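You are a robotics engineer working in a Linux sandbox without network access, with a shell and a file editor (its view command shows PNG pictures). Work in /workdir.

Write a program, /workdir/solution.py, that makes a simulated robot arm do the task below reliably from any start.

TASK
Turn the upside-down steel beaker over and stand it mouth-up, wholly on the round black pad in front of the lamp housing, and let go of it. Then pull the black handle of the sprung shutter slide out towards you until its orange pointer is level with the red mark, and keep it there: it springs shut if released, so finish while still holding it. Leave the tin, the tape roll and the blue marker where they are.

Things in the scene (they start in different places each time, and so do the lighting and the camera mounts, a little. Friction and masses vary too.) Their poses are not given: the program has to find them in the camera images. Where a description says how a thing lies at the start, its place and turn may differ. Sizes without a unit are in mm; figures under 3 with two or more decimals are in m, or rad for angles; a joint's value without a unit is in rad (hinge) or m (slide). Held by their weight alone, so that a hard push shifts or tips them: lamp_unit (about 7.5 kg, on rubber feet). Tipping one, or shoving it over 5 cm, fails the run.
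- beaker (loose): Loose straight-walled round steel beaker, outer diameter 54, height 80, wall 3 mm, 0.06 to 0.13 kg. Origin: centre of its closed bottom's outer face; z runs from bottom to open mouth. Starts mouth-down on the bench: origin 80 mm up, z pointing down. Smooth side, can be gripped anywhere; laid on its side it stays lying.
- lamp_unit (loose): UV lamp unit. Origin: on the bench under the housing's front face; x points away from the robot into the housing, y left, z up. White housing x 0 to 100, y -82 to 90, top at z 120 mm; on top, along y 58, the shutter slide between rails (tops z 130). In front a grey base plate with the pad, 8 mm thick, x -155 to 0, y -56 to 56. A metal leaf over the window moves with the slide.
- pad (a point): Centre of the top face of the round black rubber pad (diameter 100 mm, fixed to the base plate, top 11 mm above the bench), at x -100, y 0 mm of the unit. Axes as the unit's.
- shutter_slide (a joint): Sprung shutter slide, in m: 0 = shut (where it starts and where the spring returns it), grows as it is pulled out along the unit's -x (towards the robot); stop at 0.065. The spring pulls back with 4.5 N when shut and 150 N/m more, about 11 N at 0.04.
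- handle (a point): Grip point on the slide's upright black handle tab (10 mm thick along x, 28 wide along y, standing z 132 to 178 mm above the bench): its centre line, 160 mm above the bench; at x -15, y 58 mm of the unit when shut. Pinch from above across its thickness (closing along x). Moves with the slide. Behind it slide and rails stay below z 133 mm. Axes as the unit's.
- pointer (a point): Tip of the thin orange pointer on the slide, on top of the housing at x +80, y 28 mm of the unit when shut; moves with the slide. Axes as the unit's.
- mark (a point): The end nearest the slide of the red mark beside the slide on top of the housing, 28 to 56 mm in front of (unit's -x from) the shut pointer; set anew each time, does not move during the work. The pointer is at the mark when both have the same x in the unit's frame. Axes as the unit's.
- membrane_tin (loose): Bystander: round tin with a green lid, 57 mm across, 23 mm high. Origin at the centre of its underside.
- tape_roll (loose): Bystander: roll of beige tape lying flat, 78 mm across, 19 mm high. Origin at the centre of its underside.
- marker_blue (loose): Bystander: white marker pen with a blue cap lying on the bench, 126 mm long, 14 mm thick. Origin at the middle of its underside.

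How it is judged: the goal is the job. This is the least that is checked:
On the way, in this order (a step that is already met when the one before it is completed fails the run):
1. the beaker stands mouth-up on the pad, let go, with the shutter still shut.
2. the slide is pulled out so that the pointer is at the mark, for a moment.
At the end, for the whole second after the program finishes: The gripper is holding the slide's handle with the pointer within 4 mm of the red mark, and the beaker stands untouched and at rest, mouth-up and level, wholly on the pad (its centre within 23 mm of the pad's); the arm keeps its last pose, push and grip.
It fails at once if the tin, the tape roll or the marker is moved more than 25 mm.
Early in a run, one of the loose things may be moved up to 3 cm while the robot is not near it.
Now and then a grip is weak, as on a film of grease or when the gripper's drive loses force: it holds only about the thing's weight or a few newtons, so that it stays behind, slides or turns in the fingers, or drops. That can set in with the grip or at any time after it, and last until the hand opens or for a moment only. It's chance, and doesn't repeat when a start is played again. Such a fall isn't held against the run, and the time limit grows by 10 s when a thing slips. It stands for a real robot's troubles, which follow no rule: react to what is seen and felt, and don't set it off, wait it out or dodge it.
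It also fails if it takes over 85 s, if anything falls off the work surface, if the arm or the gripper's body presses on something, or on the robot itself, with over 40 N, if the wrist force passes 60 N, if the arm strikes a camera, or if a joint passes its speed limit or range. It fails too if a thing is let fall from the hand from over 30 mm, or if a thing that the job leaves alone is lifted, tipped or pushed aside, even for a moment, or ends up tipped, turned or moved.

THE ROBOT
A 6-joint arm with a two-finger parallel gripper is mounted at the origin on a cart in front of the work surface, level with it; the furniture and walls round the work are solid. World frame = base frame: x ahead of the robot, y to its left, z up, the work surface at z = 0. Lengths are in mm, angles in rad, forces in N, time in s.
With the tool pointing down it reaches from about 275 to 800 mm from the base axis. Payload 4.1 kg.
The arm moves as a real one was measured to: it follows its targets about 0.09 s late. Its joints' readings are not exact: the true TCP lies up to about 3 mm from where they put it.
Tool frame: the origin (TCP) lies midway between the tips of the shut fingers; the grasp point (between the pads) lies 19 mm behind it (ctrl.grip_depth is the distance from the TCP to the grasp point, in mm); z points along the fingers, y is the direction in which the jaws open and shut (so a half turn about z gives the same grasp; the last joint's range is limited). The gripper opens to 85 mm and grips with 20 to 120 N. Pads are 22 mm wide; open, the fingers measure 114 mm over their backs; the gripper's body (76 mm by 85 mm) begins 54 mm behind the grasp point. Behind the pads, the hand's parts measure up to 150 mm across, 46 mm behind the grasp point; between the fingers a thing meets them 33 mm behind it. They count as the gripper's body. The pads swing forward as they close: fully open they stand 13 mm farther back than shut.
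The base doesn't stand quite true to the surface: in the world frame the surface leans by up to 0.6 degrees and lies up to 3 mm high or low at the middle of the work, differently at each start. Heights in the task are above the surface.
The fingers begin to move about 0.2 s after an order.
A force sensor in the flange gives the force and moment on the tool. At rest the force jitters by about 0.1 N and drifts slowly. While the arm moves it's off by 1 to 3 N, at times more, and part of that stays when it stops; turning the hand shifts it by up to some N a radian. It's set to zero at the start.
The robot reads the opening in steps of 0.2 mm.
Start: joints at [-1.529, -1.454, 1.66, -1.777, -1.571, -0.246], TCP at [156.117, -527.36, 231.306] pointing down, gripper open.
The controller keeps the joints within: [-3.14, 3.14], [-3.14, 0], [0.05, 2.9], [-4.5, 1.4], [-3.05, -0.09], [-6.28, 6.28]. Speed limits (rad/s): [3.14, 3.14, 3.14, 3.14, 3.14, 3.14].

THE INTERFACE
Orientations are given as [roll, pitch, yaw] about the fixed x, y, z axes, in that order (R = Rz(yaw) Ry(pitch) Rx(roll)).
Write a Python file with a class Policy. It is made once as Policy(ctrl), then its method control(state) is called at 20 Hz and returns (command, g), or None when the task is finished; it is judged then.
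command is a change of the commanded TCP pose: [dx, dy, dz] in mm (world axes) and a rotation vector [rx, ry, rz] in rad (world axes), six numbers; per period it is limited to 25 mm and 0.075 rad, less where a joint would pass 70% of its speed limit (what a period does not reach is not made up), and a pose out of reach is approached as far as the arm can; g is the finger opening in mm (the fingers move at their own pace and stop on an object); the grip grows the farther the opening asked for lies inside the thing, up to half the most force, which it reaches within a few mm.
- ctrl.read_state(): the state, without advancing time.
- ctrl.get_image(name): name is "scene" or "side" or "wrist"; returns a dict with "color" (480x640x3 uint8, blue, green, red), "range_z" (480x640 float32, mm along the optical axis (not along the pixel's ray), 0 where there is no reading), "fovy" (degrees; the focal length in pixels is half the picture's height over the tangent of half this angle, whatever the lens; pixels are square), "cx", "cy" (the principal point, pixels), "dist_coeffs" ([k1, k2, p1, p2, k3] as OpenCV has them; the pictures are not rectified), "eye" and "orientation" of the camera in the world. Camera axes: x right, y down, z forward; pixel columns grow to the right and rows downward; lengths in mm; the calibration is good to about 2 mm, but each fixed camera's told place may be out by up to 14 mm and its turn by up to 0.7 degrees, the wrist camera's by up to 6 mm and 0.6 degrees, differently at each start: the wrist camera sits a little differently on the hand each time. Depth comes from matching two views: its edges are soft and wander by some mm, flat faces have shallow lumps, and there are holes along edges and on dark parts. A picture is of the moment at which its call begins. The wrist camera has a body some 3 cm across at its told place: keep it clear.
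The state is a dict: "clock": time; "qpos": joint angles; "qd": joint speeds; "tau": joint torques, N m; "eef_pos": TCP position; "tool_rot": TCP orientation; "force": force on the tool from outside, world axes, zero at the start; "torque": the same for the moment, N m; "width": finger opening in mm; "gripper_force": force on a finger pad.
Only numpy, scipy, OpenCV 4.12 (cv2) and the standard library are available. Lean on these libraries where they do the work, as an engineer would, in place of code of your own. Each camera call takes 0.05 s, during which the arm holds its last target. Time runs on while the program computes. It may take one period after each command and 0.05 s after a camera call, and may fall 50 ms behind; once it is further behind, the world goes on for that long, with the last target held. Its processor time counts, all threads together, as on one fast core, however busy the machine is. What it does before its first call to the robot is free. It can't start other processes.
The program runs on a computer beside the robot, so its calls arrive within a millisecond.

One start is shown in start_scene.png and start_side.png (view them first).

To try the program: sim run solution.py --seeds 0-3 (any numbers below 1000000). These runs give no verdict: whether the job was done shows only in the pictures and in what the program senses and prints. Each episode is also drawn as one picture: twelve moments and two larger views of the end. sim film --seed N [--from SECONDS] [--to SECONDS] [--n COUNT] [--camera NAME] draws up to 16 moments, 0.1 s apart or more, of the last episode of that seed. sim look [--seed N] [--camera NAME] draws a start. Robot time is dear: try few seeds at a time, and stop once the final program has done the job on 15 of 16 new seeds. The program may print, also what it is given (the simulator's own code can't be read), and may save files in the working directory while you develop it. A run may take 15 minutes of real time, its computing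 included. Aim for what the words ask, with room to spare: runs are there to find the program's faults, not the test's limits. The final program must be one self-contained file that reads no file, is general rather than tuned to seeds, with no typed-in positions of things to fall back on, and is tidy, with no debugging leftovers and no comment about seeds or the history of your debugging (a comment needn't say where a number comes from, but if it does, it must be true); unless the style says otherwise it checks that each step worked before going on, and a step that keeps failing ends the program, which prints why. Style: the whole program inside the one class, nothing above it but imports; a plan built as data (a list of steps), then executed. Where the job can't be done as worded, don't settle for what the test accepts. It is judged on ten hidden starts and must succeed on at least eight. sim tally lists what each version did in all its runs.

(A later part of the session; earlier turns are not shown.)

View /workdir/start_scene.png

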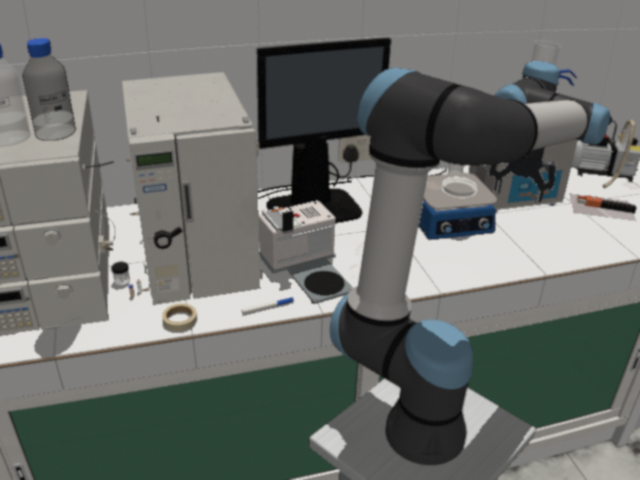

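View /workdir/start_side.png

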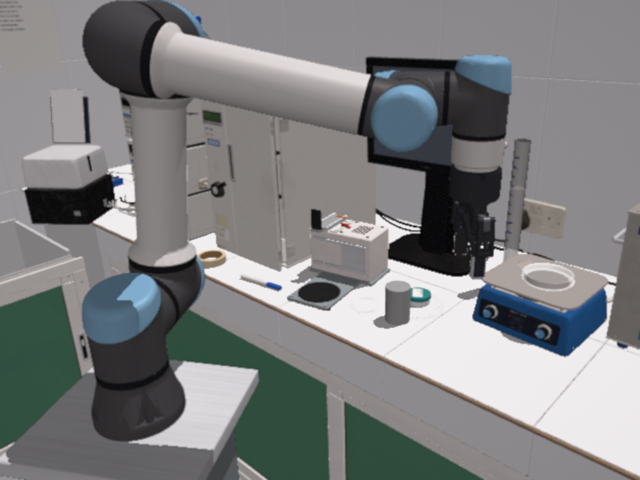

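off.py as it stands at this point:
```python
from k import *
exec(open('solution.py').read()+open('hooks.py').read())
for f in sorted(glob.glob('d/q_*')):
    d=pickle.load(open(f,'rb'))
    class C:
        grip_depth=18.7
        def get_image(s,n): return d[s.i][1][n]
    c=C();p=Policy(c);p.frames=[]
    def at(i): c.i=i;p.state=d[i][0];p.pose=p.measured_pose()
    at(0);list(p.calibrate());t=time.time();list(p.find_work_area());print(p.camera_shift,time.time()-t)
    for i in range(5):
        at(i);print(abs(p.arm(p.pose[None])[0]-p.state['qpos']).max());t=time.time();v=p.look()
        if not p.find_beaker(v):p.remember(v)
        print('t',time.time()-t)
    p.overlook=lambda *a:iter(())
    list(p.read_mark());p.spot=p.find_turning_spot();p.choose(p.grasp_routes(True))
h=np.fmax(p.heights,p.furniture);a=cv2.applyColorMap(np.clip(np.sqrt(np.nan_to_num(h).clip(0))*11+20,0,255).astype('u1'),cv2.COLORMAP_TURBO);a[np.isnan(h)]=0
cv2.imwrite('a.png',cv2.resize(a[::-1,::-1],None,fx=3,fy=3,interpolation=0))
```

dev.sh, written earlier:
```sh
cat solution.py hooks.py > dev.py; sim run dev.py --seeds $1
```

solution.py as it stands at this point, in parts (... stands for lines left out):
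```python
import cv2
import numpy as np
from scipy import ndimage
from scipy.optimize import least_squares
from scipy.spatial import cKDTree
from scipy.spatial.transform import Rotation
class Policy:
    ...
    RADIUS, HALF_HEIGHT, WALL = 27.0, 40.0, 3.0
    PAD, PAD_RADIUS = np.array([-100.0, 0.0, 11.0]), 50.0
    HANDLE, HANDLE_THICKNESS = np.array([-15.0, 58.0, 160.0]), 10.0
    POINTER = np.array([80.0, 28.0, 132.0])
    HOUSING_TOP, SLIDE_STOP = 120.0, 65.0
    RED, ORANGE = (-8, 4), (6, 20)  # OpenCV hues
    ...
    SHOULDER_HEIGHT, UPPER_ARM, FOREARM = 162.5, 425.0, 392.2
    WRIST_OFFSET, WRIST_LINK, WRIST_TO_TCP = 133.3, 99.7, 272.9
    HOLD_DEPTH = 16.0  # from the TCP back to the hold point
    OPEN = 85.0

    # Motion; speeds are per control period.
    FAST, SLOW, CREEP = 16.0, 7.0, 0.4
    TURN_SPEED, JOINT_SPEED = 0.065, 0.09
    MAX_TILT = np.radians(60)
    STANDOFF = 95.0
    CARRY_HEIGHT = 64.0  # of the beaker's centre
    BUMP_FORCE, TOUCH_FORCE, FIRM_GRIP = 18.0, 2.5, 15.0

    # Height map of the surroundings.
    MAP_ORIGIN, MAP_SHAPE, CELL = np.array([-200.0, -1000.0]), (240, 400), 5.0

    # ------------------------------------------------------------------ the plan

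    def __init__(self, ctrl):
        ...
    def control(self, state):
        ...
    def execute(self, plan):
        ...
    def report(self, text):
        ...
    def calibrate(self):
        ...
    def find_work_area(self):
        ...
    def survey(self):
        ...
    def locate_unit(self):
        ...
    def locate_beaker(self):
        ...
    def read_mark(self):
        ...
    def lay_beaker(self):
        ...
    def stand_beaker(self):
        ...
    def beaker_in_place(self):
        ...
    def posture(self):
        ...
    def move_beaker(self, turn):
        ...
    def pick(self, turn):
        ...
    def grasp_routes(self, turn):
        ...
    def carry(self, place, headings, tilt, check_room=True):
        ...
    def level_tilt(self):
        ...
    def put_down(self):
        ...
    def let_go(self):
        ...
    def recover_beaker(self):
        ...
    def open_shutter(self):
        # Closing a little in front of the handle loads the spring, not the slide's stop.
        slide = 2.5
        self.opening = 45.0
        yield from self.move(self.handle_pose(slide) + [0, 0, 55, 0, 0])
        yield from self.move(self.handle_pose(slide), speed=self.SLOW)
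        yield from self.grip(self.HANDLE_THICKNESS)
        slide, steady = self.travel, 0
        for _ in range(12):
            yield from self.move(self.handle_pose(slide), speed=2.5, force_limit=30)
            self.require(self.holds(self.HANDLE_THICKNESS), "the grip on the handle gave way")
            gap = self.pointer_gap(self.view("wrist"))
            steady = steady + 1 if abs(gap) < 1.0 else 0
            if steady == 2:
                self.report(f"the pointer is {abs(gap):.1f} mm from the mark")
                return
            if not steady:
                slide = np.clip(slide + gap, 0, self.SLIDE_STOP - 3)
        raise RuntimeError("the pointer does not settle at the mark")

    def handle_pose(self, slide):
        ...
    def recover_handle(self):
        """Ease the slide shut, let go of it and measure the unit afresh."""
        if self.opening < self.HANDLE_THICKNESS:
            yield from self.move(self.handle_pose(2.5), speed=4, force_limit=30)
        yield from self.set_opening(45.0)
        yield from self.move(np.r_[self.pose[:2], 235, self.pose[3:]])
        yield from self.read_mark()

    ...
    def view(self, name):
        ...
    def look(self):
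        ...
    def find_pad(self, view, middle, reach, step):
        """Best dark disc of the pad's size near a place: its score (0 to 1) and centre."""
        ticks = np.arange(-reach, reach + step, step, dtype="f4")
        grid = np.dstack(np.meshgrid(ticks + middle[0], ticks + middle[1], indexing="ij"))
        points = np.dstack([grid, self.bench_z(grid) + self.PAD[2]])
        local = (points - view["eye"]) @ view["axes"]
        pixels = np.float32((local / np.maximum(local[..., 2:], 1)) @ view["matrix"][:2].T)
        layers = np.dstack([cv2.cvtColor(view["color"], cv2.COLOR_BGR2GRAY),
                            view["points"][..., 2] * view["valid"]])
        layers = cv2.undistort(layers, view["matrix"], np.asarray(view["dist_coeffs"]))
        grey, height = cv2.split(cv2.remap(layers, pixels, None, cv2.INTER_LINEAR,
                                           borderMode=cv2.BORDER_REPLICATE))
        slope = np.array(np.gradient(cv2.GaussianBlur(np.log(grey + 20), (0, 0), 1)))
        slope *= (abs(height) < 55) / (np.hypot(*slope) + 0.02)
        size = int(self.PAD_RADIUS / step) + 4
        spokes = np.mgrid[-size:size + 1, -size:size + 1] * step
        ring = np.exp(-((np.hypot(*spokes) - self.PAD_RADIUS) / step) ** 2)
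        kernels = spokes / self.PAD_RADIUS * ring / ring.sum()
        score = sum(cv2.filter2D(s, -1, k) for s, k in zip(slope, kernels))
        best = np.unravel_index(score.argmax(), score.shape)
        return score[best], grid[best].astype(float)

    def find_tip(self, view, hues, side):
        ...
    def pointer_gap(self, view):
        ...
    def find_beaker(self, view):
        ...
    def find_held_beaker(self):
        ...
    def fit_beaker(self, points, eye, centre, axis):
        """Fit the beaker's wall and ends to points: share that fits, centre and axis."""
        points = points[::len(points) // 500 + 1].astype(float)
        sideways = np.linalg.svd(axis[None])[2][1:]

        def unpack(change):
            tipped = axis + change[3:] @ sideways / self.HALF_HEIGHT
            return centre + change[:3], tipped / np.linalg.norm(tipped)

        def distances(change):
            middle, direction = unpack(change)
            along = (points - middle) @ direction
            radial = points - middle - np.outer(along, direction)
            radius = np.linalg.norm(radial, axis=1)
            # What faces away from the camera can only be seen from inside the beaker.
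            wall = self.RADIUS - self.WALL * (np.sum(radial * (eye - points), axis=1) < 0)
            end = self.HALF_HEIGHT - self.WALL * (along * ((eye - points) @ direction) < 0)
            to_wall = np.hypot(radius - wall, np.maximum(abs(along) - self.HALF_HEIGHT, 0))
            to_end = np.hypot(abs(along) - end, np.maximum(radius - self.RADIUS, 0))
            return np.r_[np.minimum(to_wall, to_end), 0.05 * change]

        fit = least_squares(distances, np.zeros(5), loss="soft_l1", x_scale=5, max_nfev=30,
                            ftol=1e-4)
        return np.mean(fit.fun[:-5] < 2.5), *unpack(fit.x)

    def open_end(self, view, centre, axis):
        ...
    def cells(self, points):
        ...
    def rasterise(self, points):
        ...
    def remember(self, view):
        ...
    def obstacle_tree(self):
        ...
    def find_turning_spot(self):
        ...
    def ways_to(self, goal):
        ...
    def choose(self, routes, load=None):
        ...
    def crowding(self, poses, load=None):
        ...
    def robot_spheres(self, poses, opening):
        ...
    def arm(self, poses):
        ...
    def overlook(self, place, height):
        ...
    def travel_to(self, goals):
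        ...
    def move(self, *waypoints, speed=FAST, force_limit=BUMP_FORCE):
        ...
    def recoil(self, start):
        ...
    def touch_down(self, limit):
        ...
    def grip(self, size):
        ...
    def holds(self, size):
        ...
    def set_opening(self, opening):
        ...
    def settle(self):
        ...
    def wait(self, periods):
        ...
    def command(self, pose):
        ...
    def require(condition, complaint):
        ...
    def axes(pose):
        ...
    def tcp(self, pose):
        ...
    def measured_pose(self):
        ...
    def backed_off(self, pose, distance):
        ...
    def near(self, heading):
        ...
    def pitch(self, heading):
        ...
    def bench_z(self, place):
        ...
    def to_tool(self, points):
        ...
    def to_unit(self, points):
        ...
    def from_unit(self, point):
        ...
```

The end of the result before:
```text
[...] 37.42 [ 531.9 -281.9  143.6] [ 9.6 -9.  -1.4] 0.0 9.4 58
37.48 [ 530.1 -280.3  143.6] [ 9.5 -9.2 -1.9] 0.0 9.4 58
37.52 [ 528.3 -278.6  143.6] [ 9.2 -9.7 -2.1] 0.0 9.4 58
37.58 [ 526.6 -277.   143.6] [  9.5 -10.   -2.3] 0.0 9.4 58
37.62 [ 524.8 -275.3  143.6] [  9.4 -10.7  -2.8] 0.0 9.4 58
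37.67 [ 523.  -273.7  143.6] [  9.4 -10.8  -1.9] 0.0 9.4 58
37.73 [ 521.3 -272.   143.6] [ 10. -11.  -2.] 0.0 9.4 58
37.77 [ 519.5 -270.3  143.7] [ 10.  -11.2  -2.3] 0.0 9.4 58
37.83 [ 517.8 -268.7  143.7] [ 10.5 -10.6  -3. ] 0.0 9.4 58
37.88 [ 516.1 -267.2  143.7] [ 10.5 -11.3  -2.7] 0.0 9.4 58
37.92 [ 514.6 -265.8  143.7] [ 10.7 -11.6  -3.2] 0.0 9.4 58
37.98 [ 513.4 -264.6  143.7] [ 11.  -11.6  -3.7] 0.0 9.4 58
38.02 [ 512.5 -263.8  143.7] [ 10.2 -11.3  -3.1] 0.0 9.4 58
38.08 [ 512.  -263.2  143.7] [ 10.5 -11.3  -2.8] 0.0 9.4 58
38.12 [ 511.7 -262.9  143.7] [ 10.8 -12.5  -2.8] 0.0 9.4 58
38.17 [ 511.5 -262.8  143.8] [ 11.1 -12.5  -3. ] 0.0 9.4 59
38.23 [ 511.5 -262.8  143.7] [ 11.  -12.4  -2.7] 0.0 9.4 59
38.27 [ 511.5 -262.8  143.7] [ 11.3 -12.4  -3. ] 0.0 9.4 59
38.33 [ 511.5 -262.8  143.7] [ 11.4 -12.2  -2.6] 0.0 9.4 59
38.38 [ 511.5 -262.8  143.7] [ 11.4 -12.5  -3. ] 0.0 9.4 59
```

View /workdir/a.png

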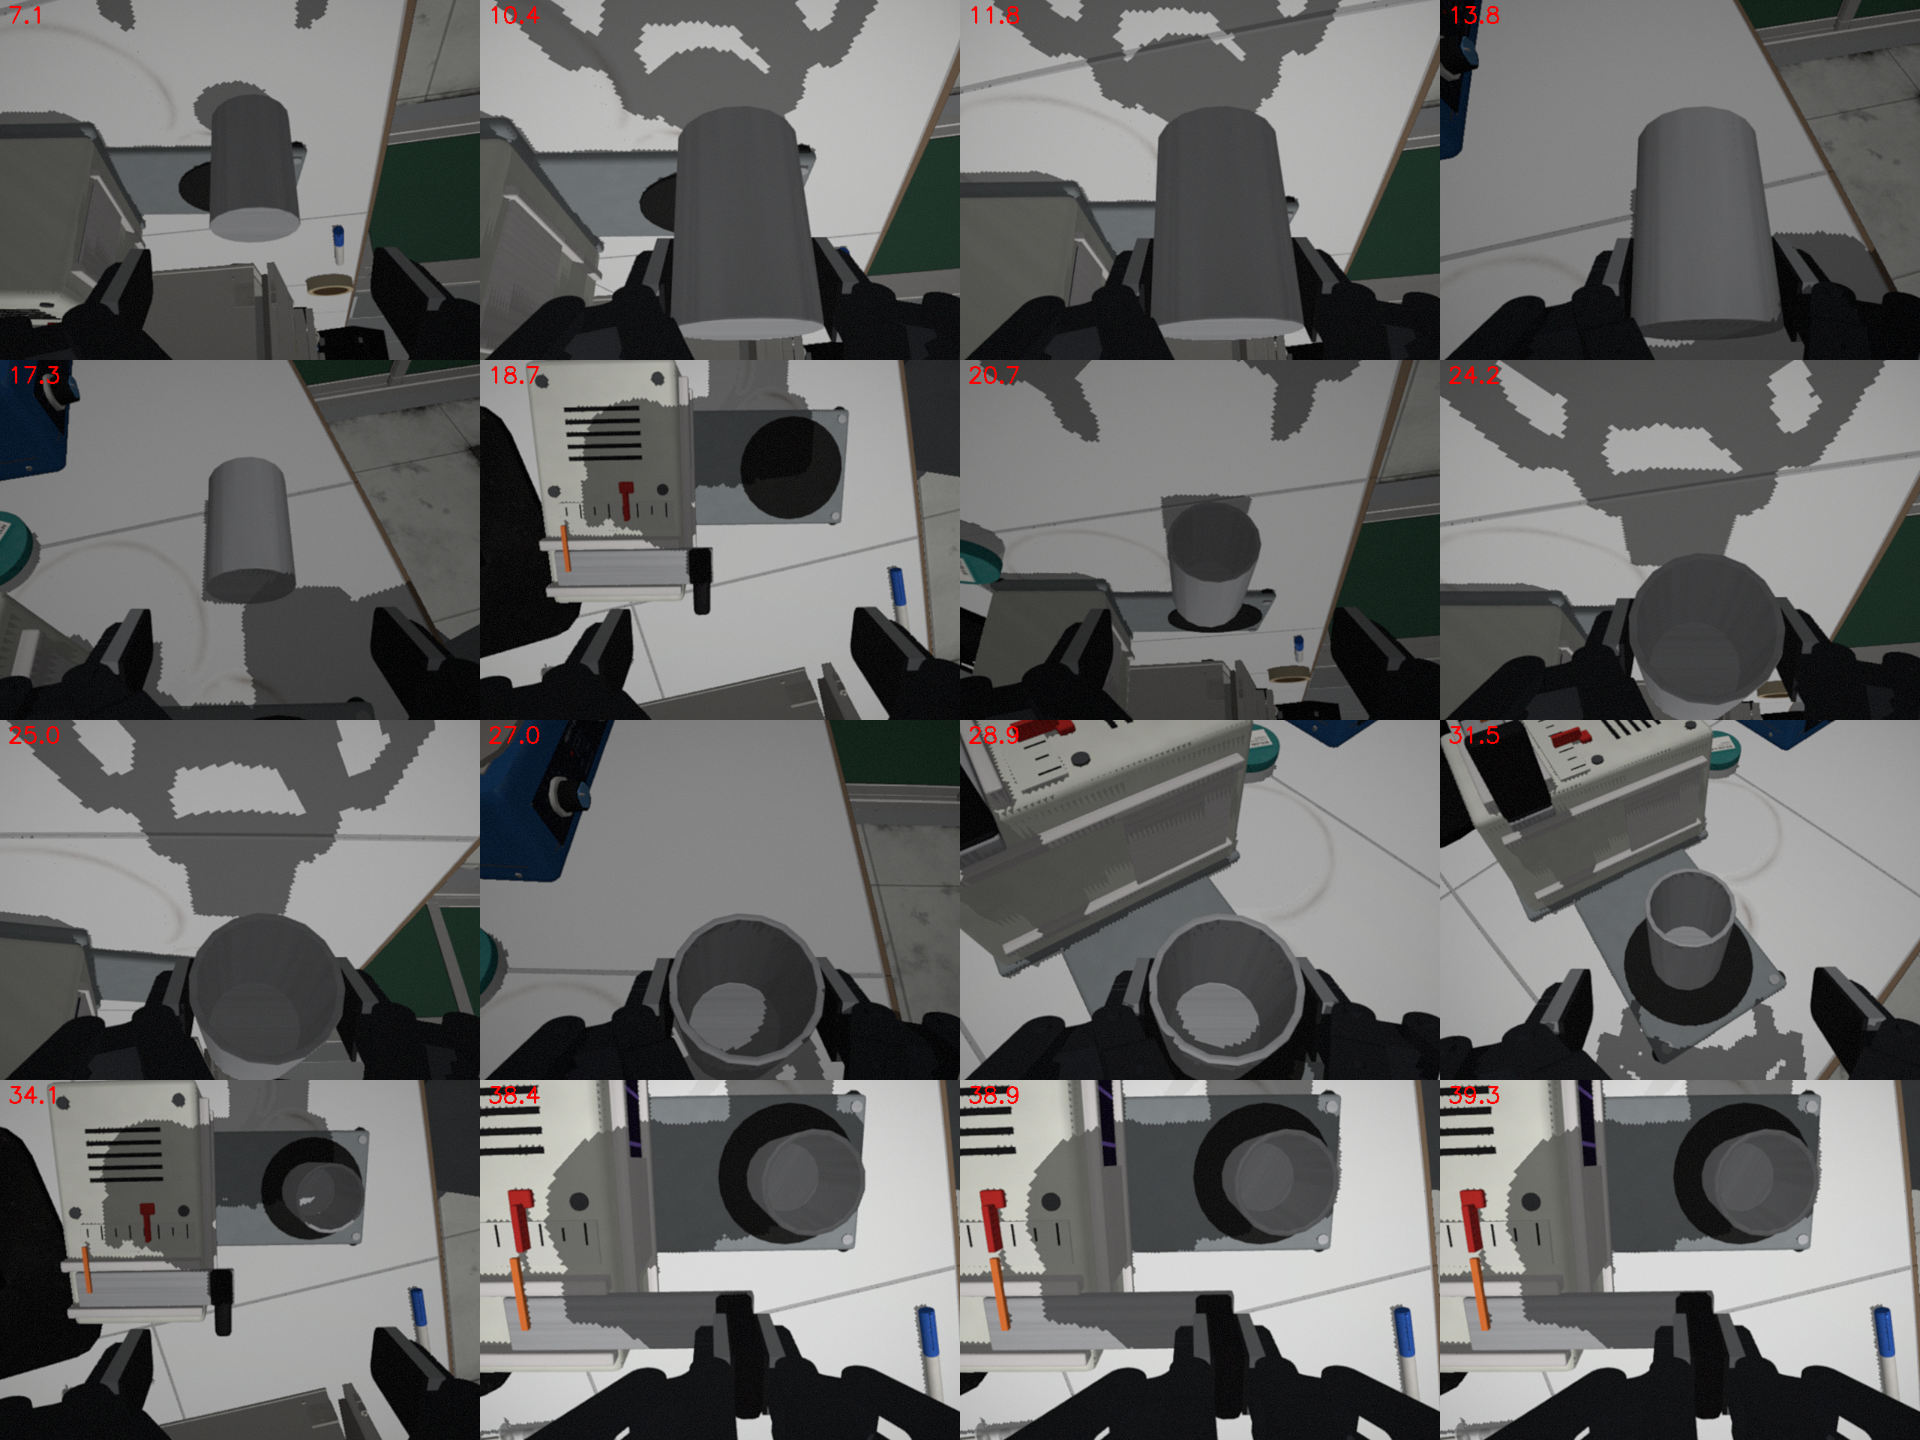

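```bash
cd /workdir; python3 - <<'E'
s=open('solution.py').read()
def rep(a,b):
    global s
    assert a in s,a
    s=s.replace(a,b)
rep('''            return np.r_[np.minimum(to_wall, to_end), 0.05 * change]
''','''            # With no end face in view, only the near rim fixes the place along the axis.
            rim = np.sort(along * facing)[-3] - (self.HALF_HEIGHT - 1)
            return np.r_[np.minimum(to_wall, to_end), rim, 0.05 * change]
''')
rep('''[2][1:]

''','''[2][1:]
        facing = 1 if (eye - centre) @ axis > 0 else -1

''')
rep("fit.fun[:-5]","fit.fun[:len(points)]")
rep('''        best = np.unravel''','''        dark = np.float32(grey < 0.45 * np.percentile(layers[..., 0], 95))
        score *= cv2.blur(dark, (size, size)) > 0.3
        best = np.unravel''')
rep("(size, size)) > 0.3","(3 * size // 2,) * 2) > 0.25")
rep('''        # Closing a little in front of the handle loads the spring, not the slide's stop.
        slide = 2.5
''','')
rep("self.handle_pose(slide) + [0","self.handle_pose(self.HANDLE_LEAD) + [0")
rep("self.handle_pose(slide), speed=self.SLOW","self.handle_pose(self.HANDLE_LEAD), speed=self.SLOW")
rep("self.handle_pose(2.5)","self.handle_pose(self.HANDLE_LEAD)")
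rep('''    CARRY_HEIGHT = 64.0  # of the beaker's centre
''','''    CARRY_HEIGHT = 64.0  # of the beaker's centre
    HANDLE_LEAD = 4.5  # closing this far in front of the handle loads the spring, not the stop
''')
open('solution.py','w').write(s)
E
python3 off.py | grep pad; sh dev.sh 1-4 | cut -c1-170
```

```text
  0.0 s      pad 0.88 [ 435.  -212.5]
  0.0 s      pad 0.90 [ 420.  -242.5]
  6.5 s      pad 0.87 [ 439.  -228.5]
  0.0 s      pad 0.61 [ 422.5 -267.5]
  0.0 s      pad 0.65 [ 397.5 -260. ]
  6.3 s      pad 0.91 [ 442.5 -276. ]
  0.0 s      pad 0.89 [ 445. -200.]
  0.0 s      pad 0.76 [ 435. -205.]
  6.7 s      pad 0.89 [ 442. -206.]
  0.0 s      pad 0.59 [ 772.5 -355. ]
  0.0 s      pad 0.93 [ 430.  -247.5]
  6.5 s      pad 0.92 [ 425.  -235.5]
seed 1: ran (39.23 s, 0.53 s of it while the program computed)
  peaks (forces smoothed over 0.04 s; joint_speed as a share of its limit): {'wrist_N': 9.54, 'joint_speed': 0.55}
  printed:
      0.1 s  done: calibrate the wrist camera
      0.1 s      pad 0.90 [ 435.  -212.5]
      0.1 s      pad 0.90 [ 420.  -242.5]
      0.1 s  done: find the work area
      1.9 s      beaker True [(969, 1.0)] [ 343.58 -360.45   41.73] [-0. -0. -1.] bz 1.5
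      3.2 s      beaker True [(1011, 1.0)] [ 345.58 -361.93   41.21] [ 0.01  0.01 -1.  ] bz 1.0
      4.4 s      pad 0.86 [ 439.  -228.5]
      5.8 s      beaker True [(1830, 1.0)] [ 335.24 -380.76   42.02] [-0. -0. -1.] bz 1.8
      5.8 s  done: survey the bench
      5.8 s      spot [ 340.   -400.      1.05] cpu 0.13
      5.8 s      choose (2, array([ 335.25, -380.75,   60.94,   -2.09,   -0.79])) cpu 0.02
      7.4 s      beaker True [(3382, 1.0)] [ 334.89 -380.84   42.43] [-0.  0. -1.] bz 2.2
      7.4 s      choose (2, array([ 334.95, -380.88,   61.34,   -2.09,   -0.79])) cpu 0.04
     10.7 s      held True [(2216, 1.0)] d [ 0.22 -0.08  0.22] ang 0.4 pose [ 334.95 -380.88   79.1    -2.09   -0.79] w 53.2 F 63
     11.4 s      held True [(2262, 1.0)] d [ 0.05 -0.04  0.03] ang 0.5 pose [ 339.93 -400.11   85.52   -2.09   -0.79] w 53.2 F 63
     13.4 s      held True [(2231, 1.0)] d [-0.17  0.03  0.18] ang 0.4 pose [ 349.59 -383.28   60.34   -2.09    0.78] w 53.2 F 63
     15.5 s      touch after 7.0
     16.8 s      beaker True [(3933, 1.0), (1919, 0.56)] [ 342.38 -400.47   27.78] [-0.5  -0.87 -0.01] bz 1.3
     16.8 s  done: lay the beaker on its side
     18.3 s      pad 0.87 [ 439.  -228.5]
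     18.3 s  done: locate the pad
     18.3 s      choose (2, array([ 332.89, -416.92,   27.55,   -2.09,   -0.79])) cpu 0.02
     18.3 s      spot [ 340.   -400.      1.05] cpu 0.10
     18.3 s      choose (2, array([ 332.89, -416.92,   27.55,   -2.09,   -0.79])) cpu 0.00
     20.3 s      beaker True [(855, 1.0)] [ 341.38 -400.5    28.6 ] [-0.5  -0.86 -0.  ] bz 2.3
     20.3 s      choose (2, array([ 331.85, -416.86,   28.52,   -2.1 ,   -0.79])) cpu 0.02
     23.9 s      held True [(1226, 1.0)] d [ 0.42  0.03 -0.32] ang 0.2 pose [ 331.85 -416.86   60.22   -2.1    -0.79] w 53.2 F 63
     24.3 s      held True [(1205, 1.0)] d [ 0.11  0.07 -0.15] ang 0.1 pose [ 330.82 -415.96   66.37   -2.09   -0.78] w 53.2 F 63
     26.3 s      held True [(1194, 1.0)] d [-0.46  0.1  -0.01] ang 0.4 pose [ 340.12 -399.99   84.51   -2.09    0.79] w 53.2 F 63
     28.5 s      held True [(1195, 1.0)] d [ 0.05 -0.23  0.  ] ang 0.3 pose [ 439.2  -228.68   82.72   -1.57    0.79] w 53.2 F 63
     29.7 s      touch after 4.2
     31.1 s      beaker True [(2236, 1.0)] [ 439.56 -227.83   51.63] [0.02 0.   1.  ] bz 0.3
     31.1 s  done: stand the beaker on the pad
     31.1 s      choose (2, array([ 515.29, -226.37,  255.  ,   -2.09,    0.  ])) cpu 0.02
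     33.4 s      pad 0.66 [ 438.  -228.5]
     33.4 s      gap 32.26 yaw -0.522 F [-3.   -0.33  0.63] w 85.0 0
     33.4 s  done: read the mark
     37.5 s      gap 0.87 yaw -0.522 F [ 5.9  -5.83  0.52] w 9.4 59
     37.9 s      gap 0.87 yaw -0.522 F [ 5.97 -5.83  0.74] w 9.4 59
     37.9 s  the pointer is 0.9 mm from the mark
     37.9 s  done: hold the pointer at the mark
    d/r_388853.pkl
seed 2: ran (42.4 s, 0.5 s of it while the program computed)
  peaks (forces smoothed over 0.04 s; joint_speed as a share of its limit): {'wrist_N': 14.65, 'joint_speed': 0.56}
  printed:
      0.1 s  done: calibrate the wrist camera
      0.1 s      pad 0.60 [ 777.5 -360. ]
      0.1 s      pad 0.93 [ 430.  -247.5]
      0.1 s  done: find the work area
      1.9 s      beaker True [(852, 1.0)] [ 394.65 -396.61   39.31] [-0.    0.01 -1.  ] bz -0.5
      3.2 s      beaker True [(988, 1.0)] [ 395.9  -396.52   39.31] [ 0.    0.01 -1.  ] bz -0.6
      4.4 s      pad 0.92 [ 425.  -235.5]
      5.8 s      beaker True [(1707, 1.0)] [ 396.76 -396.83   39.31] [ 0.  0. -1.] bz -0.7
      5.8 s  done: survey the bench
      5.8 s      spot [ 340.   -420.      1.01] cpu 0.13
      5.8 s      choose (2, array([ 396.76, -396.92,   58.2 ,   -2.14,   -0.79])) cpu 0.02
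      7.3 s      beaker True [(3343, 1.0)] [ 395.9  -397.8    38.87] [ 0.01  0.   -1.  ] bz -0.8
      7.3 s      choose (2, array([ 395.71, -397.85,   57.74,   -2.14,   -0.79])) cpu 0.04
     10.7 s      held True [(2207, 1.0)] d [-0.11  0.48  0.75] ang 0.4 pose [ 395.71 -397.85   76.07   -2.14   -0.79] w 52.4 F 63
     11.9 s      held True [(2247, 1.0)] d [-0.05 -0.03 -0.02] ang 0.1 pose [ 339.93 -420.75   82.23   -2.14   -0.78] w 52.4 F 63
     13.9 s      held True [(2218, 1.0)] d [-0.27 -0.09 -0.02] ang 0.1 pose [ 350.6  -403.9    57.63   -2.14    0.79] w 52.4 F 63
     15.9 s      touch after 6.6
     17.3 s      beaker True [(3828, 1.0)] [ 342.25 -420.43   24.98] [-0.54 -0.84 -0.01] bz -1.7
     17.3 s  done: lay the beaker on its side
     17.3 s      choose (2, array([ 501.31, -236.58,  255.  ,   -2.14,    0.  ])) cpu 0.03
     19.7 s      pad 0.92 [ 425.  -235.5]
     19.7 s  done: locate the pad
     19.7 s      choose (2, array([ 332.01, -436.39,   24.83,   -2.14,   -0.79])) cpu 0.02
     19.7 s      spot [ 320.   -440.      1.01] cpu 0.11
     19.7 s      choose (2, array([ 332.01, -436.39,   24.83,   -2.14,   -0.79])) cpu 0.00
     21.8 s      beaker True [(892, 1.0)] [ 343.83 -422.51   25.01] [-0.52 -0.85 -0.02] bz -1.2
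     21.8 s      choose (2, array([ 333.97, -438.77,   24.65,   -2.12,   -0.79])) cpu 0.02
     25.3 s      held True [(1155, 1.0)] d [ 0.41 -0.34 -0.17] ang 1.2 pose [ 333.97 -438.77   56.41   -2.12   -0.79] w 53.2 F 63
     26.1 s      held True [(1150, 1.0)] d [-0.06  0.02 -0.04] ang 0.0 pose [ 309.74 -455.53   62.69   -2.14   -0.77] w 53.2 F 63
     28.1 s      held True [(1149, 1.0)] d [-0.24 -0.05 -0.11] ang 0.1 pose [ 319.74 -439.83   81.23   -2.14    0.8 ] w 53.2 F 63
     30.6 s      held True [(1160, 1.0)] d [-0.    0.23 -0.01] ang 0.4 pose [ 424.77 -235.85   83.32   -1.09    0.8 ] w 53.2 F 63
     32.1 s      touch after 5.6
     33.5 s      beaker True [(2217, 1.0)] [ 424.8  -235.2    51.04] [ 0.01 -0.    1.  ] bz -0.1
     33.5 s  done: stand the beaker on the pad
     35.8 s      pad 0.72 [ 425.  -235.5]
     35.8 s      gap 53.53 yaw -0.565 F [-0.46 -0.75 -0.74] w 85.0 0
     35.8 s  done: read the mark
     40.2 s      gap 2.09 yaw -0.565 F [  6.85 -12.51  -4.2 ] w 9.4 58
     40.6 s      gap 0.02 yaw -0.565 F [  6.52 -12.67  -4.6 ] w 9.4 58
     41.0 s      gap 0.02 yaw -0.565 F [  6.45 -12.34  -4.54] w 9.4 58
     41.0 s  the pointer is 0.0 mm from the mark
     41.0 s  done: hold the pointer at the mark
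    d/r_425058.pkl
seed 3: ran (40.14 s, 0.49 s of it while the program computed)
  peaks (forces smoothed over 0.04 s; joint_speed as a share of its limit): {'wrist_N': 16.76, 'joint_speed': 0.45}
  printed:
      0.1 s  done: calibrate the wrist camera
      0.1 s      pad 0.89 [ 445. -200.]
      0.1 s      pad 0.76 [ 435. -205.]
      0.1 s  done: find the work area
      2.0 s      beaker True [(1010, 1.0)] [ 363.49 -291.64   37.5 ] [-0.01 -0.01 -1.  ] bz -2.2
      3.3 s      beaker True [(983, 1.0)] [ 362.98 -290.99   37.  ] [ 0.01  0.01 -1.  ] bz -2.8
      4.5 s      pad 0.90 [ 442. -206.]
      5.9 s      beaker True [(1791, 1.0)] [ 343.23 -290.19   37.16] [ 0.02  0.01 -1.  ] bz -2.7
      5.9 s  done: survey the bench
      5.9 s      spot [ 360.   -360.      1.32] cpu 0.12
      5.9 s      choose (2, array([ 342.88, -290.3 ,   56.13,   -1.82,    0.79])) cpu 0.02
      7.5 s      beaker True [(2952, 1.0)] [ 342.18 -290.33   36.55] [ 0.01  0.01 -1.  ] bz -3.3
      7.5 s      choose (2, array([ 342.05, -290.45,   55.51,   -1.82,    0.79])) cpu 0.04
     10.8 s      held True [(1607, 1.0)] d [-0.77 -0.44  0.  ] ang 0.2 pose [ 342.05 -290.45   73.62   -1.82    0.79] w 52.5 F 63
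     12.1 s      held True [(1610, 1.0)] d [0.29 0.35 0.4 ] ang 0.1 pose [ 359.36 -360.34   79.88   -1.82    0.8 ] w 52.5 F 63
     14.1 s      held True [(1603, 1.0)] d [ 1.26 -0.31  0.96] ang 0.2 pose [ 355.03 -378.94   54.4    -1.82   -0.77] w 52.5 F 63
     16.1 s      touch after 6.2
     17.4 s      beaker True [(2007, 1.0)] [ 363.11 -361.48   23.64] [0.26 0.97 0.  ] bz -2.6
     17.4 s  done: lay the beaker on its side
     19.2 s      pad 0.90 [ 442. -206.]
     19.2 s  done: locate the pad
     19.2 s      choose (2, array([ 367.94, -343.2 ,   23.65,   -1.83,    0.79])) cpu 0.03
     19.2 s      spot [ 360.   -360.      1.32] cpu 0.11
     19.2 s      choose (2, array([ 367.94, -343.2 ,   23.65,   -1.83,    0.79])) cpu 0.00
     21.1 s      beaker True [(3460, 1.0)] [ 364.8  -360.23   22.78] [0.25 0.97 0.  ] bz -3.4
     21.1 s      choose (2, array([ 369.58, -341.94,   22.82,   -1.83,    0.79])) cpu 0.02
     24.7 s      held True [(2340, 1.0)] d [ 1.45 -0.01  2.07] ang 0.2 pose [ 369.58 -341.94   54.62   -1.83    0.79] w 53.2 F 63
     25.2 s      held True [(2361, 1.0)] d [-0.29  0.04 -0.18] ang 0.1 pose [ 365.26 -339.26   60.89   -1.82    0.79] w 53.2 F 63
     27.2 s      held True [(2365, 1.0)] d [-0.4   0.01 -0.75] ang 0.1 pose [ 359.9  -360.49   81.58   -1.82   -0.78] w 53.2 F 63
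     29.2 s      held True [(2363, 1.0)] d [-0.05  0.06 -0.08] ang 0.3 pose [ 441.82 -206.24   82.44   -2.34   -0.78] w 53.2 F 63
     30.6 s      touch after 4.9
     31.9 s      beaker True [(3682, 1.0)] [ 440.84 -206.88   48.44] [-0.02 -0.01  1.  ] bz -1.3
     31.9 s  done: stand the beaker on the pad
     33.3 s      pad 0.72 [ 442. -206.]
     33.3 s      gap 49.51 yaw -0.510 F [ 0.14 -0.69 -0.72] w 85.0 0
     33.3 s  done: read the mark
     37.8 s      gap 5.45 yaw -0.510 F [  9.73  -8.94 -10.4 ] w 9.4 58
     38.4 s      gap 0.14 yaw -0.510 F [ 10.   -10.64 -11.52] w 9.4 58
     38.8 s      gap 0.16 yaw -0.510 F [ 10.03 -10.72 -11.34] w 9.4 58
     38.8 s  the pointer is 0.2 mm from the mark
     38.8 s  done: hold the pointer at the mark
    d/r_420512.pkl
seed 4: ran (19.08 s, 0.43 s of it while the program computed)
  peaks (forces smoothed over 0.04 s; joint_speed as a share of its limit): {'wrist_N': 6.68, 'joint_speed': 0.43}
  printed:
      0.1 s  done: calibrate the wrist camera
      0.1 s      pad 0.89 [ 495. -235.]
      0.1 s      pad 0.88 [ 472.5 -240. ]
      0.1 s  done: find the work area
      2.1 s      beaker True [(970, 1.0)] [ 407.59 -361.18   46.25] [ 0.01  0.   -1.  ] bz 6.6
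      3.4 s      beaker True [(1055, 1.0)] [ 411.93 -360.05   45.51] [-0.   -0.01 -1.  ] bz 6.0
      4.6 s      pad 0.89 [ 497. -235.]
      6.1 s      beaker True [(1740, 1.0)] [ 400.77 -345.6    45.71] [ 0.   -0.01 -1.  ] bz 6.1
      6.1 s  done: survey the bench
      6.1 s      spot [ 380.   -360.      0.85] cpu 0.14
      6.1 s      choose (2, array([ 400.74, -345.47,   64.65,   -2.29,   -0.79])) cpu 0.02
      7.6 s      beaker True [(3222, 1.0)] [ 400.13 -346.57   45.32] [ 0.01 -0.01 -1.  ] bz 6.0
      7.6 s      choose (2, array([ 399.97, -346.46,   64.23,   -2.29,   -0.79])) cpu 0.04
     11.0 s      held True [(2116, 1.0)] d [0.11 0.01 0.8 ] ang 0.3 pose [ 399.97 -346.46   82.9    -2.29   -0.79] w 53.0 F 63
     11.7 s      held True [(2118, 1.0)] d [ 0.06 -0.01  0.11] ang 0.2 pose [ 379.47 -360.32   89.52   -2.29   -0.79] w 53.0 F 63
     13.7 s      held True [(2115, 1.0)] d [-0.12  0.02  0.17] ang 0.2 pose [ 392.81 -345.06   64.54   -2.29    0.78] w 53.0 F 63
     15.9 s      touch after 7.8
     17.3 s      beaker True [(3783, 1.0), (1036, 0.87)] [ 383.72 -361.51   31.15] [-0.66 -0.75 -0.01] bz 4.9
     17.3 s  done: lay the beaker on its side
     17.3 s      choose None cpu 0.03
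     17.3 s      choose None cpu 0.01
     17.3 s      choose None cpu 0.01
     17.3 s  could not locate the pad: there is no room to look from above
     17.6 s      choose None cpu 0.01
     17.6 s      choose None cpu 0.01
     17.6 s      choose None cpu 0.01
     17.6 s  could not locate the pad: there is no room to look from above
     17.8 s      choose None cpu 0.01
     17.8 s      choose None cpu 0.01
     17.8 s      choose None cpu 0.01
     17.8 s  could not locate the pad: there is no room to look from above
     17.8 s  giving up after 3 tries to locate the pad
    d/r_399984.pkl
seed 1 drawn, picture: /workdir/pics/film_15_1.png
seed 2 drawn, picture: /workdir/pics/film_15_2.png
seed 3 drawn, picture: /workdir/pics/film_15_3.png
seed 4 drawn, picture: /workdir/pics/film_15_4.png
4 run
```

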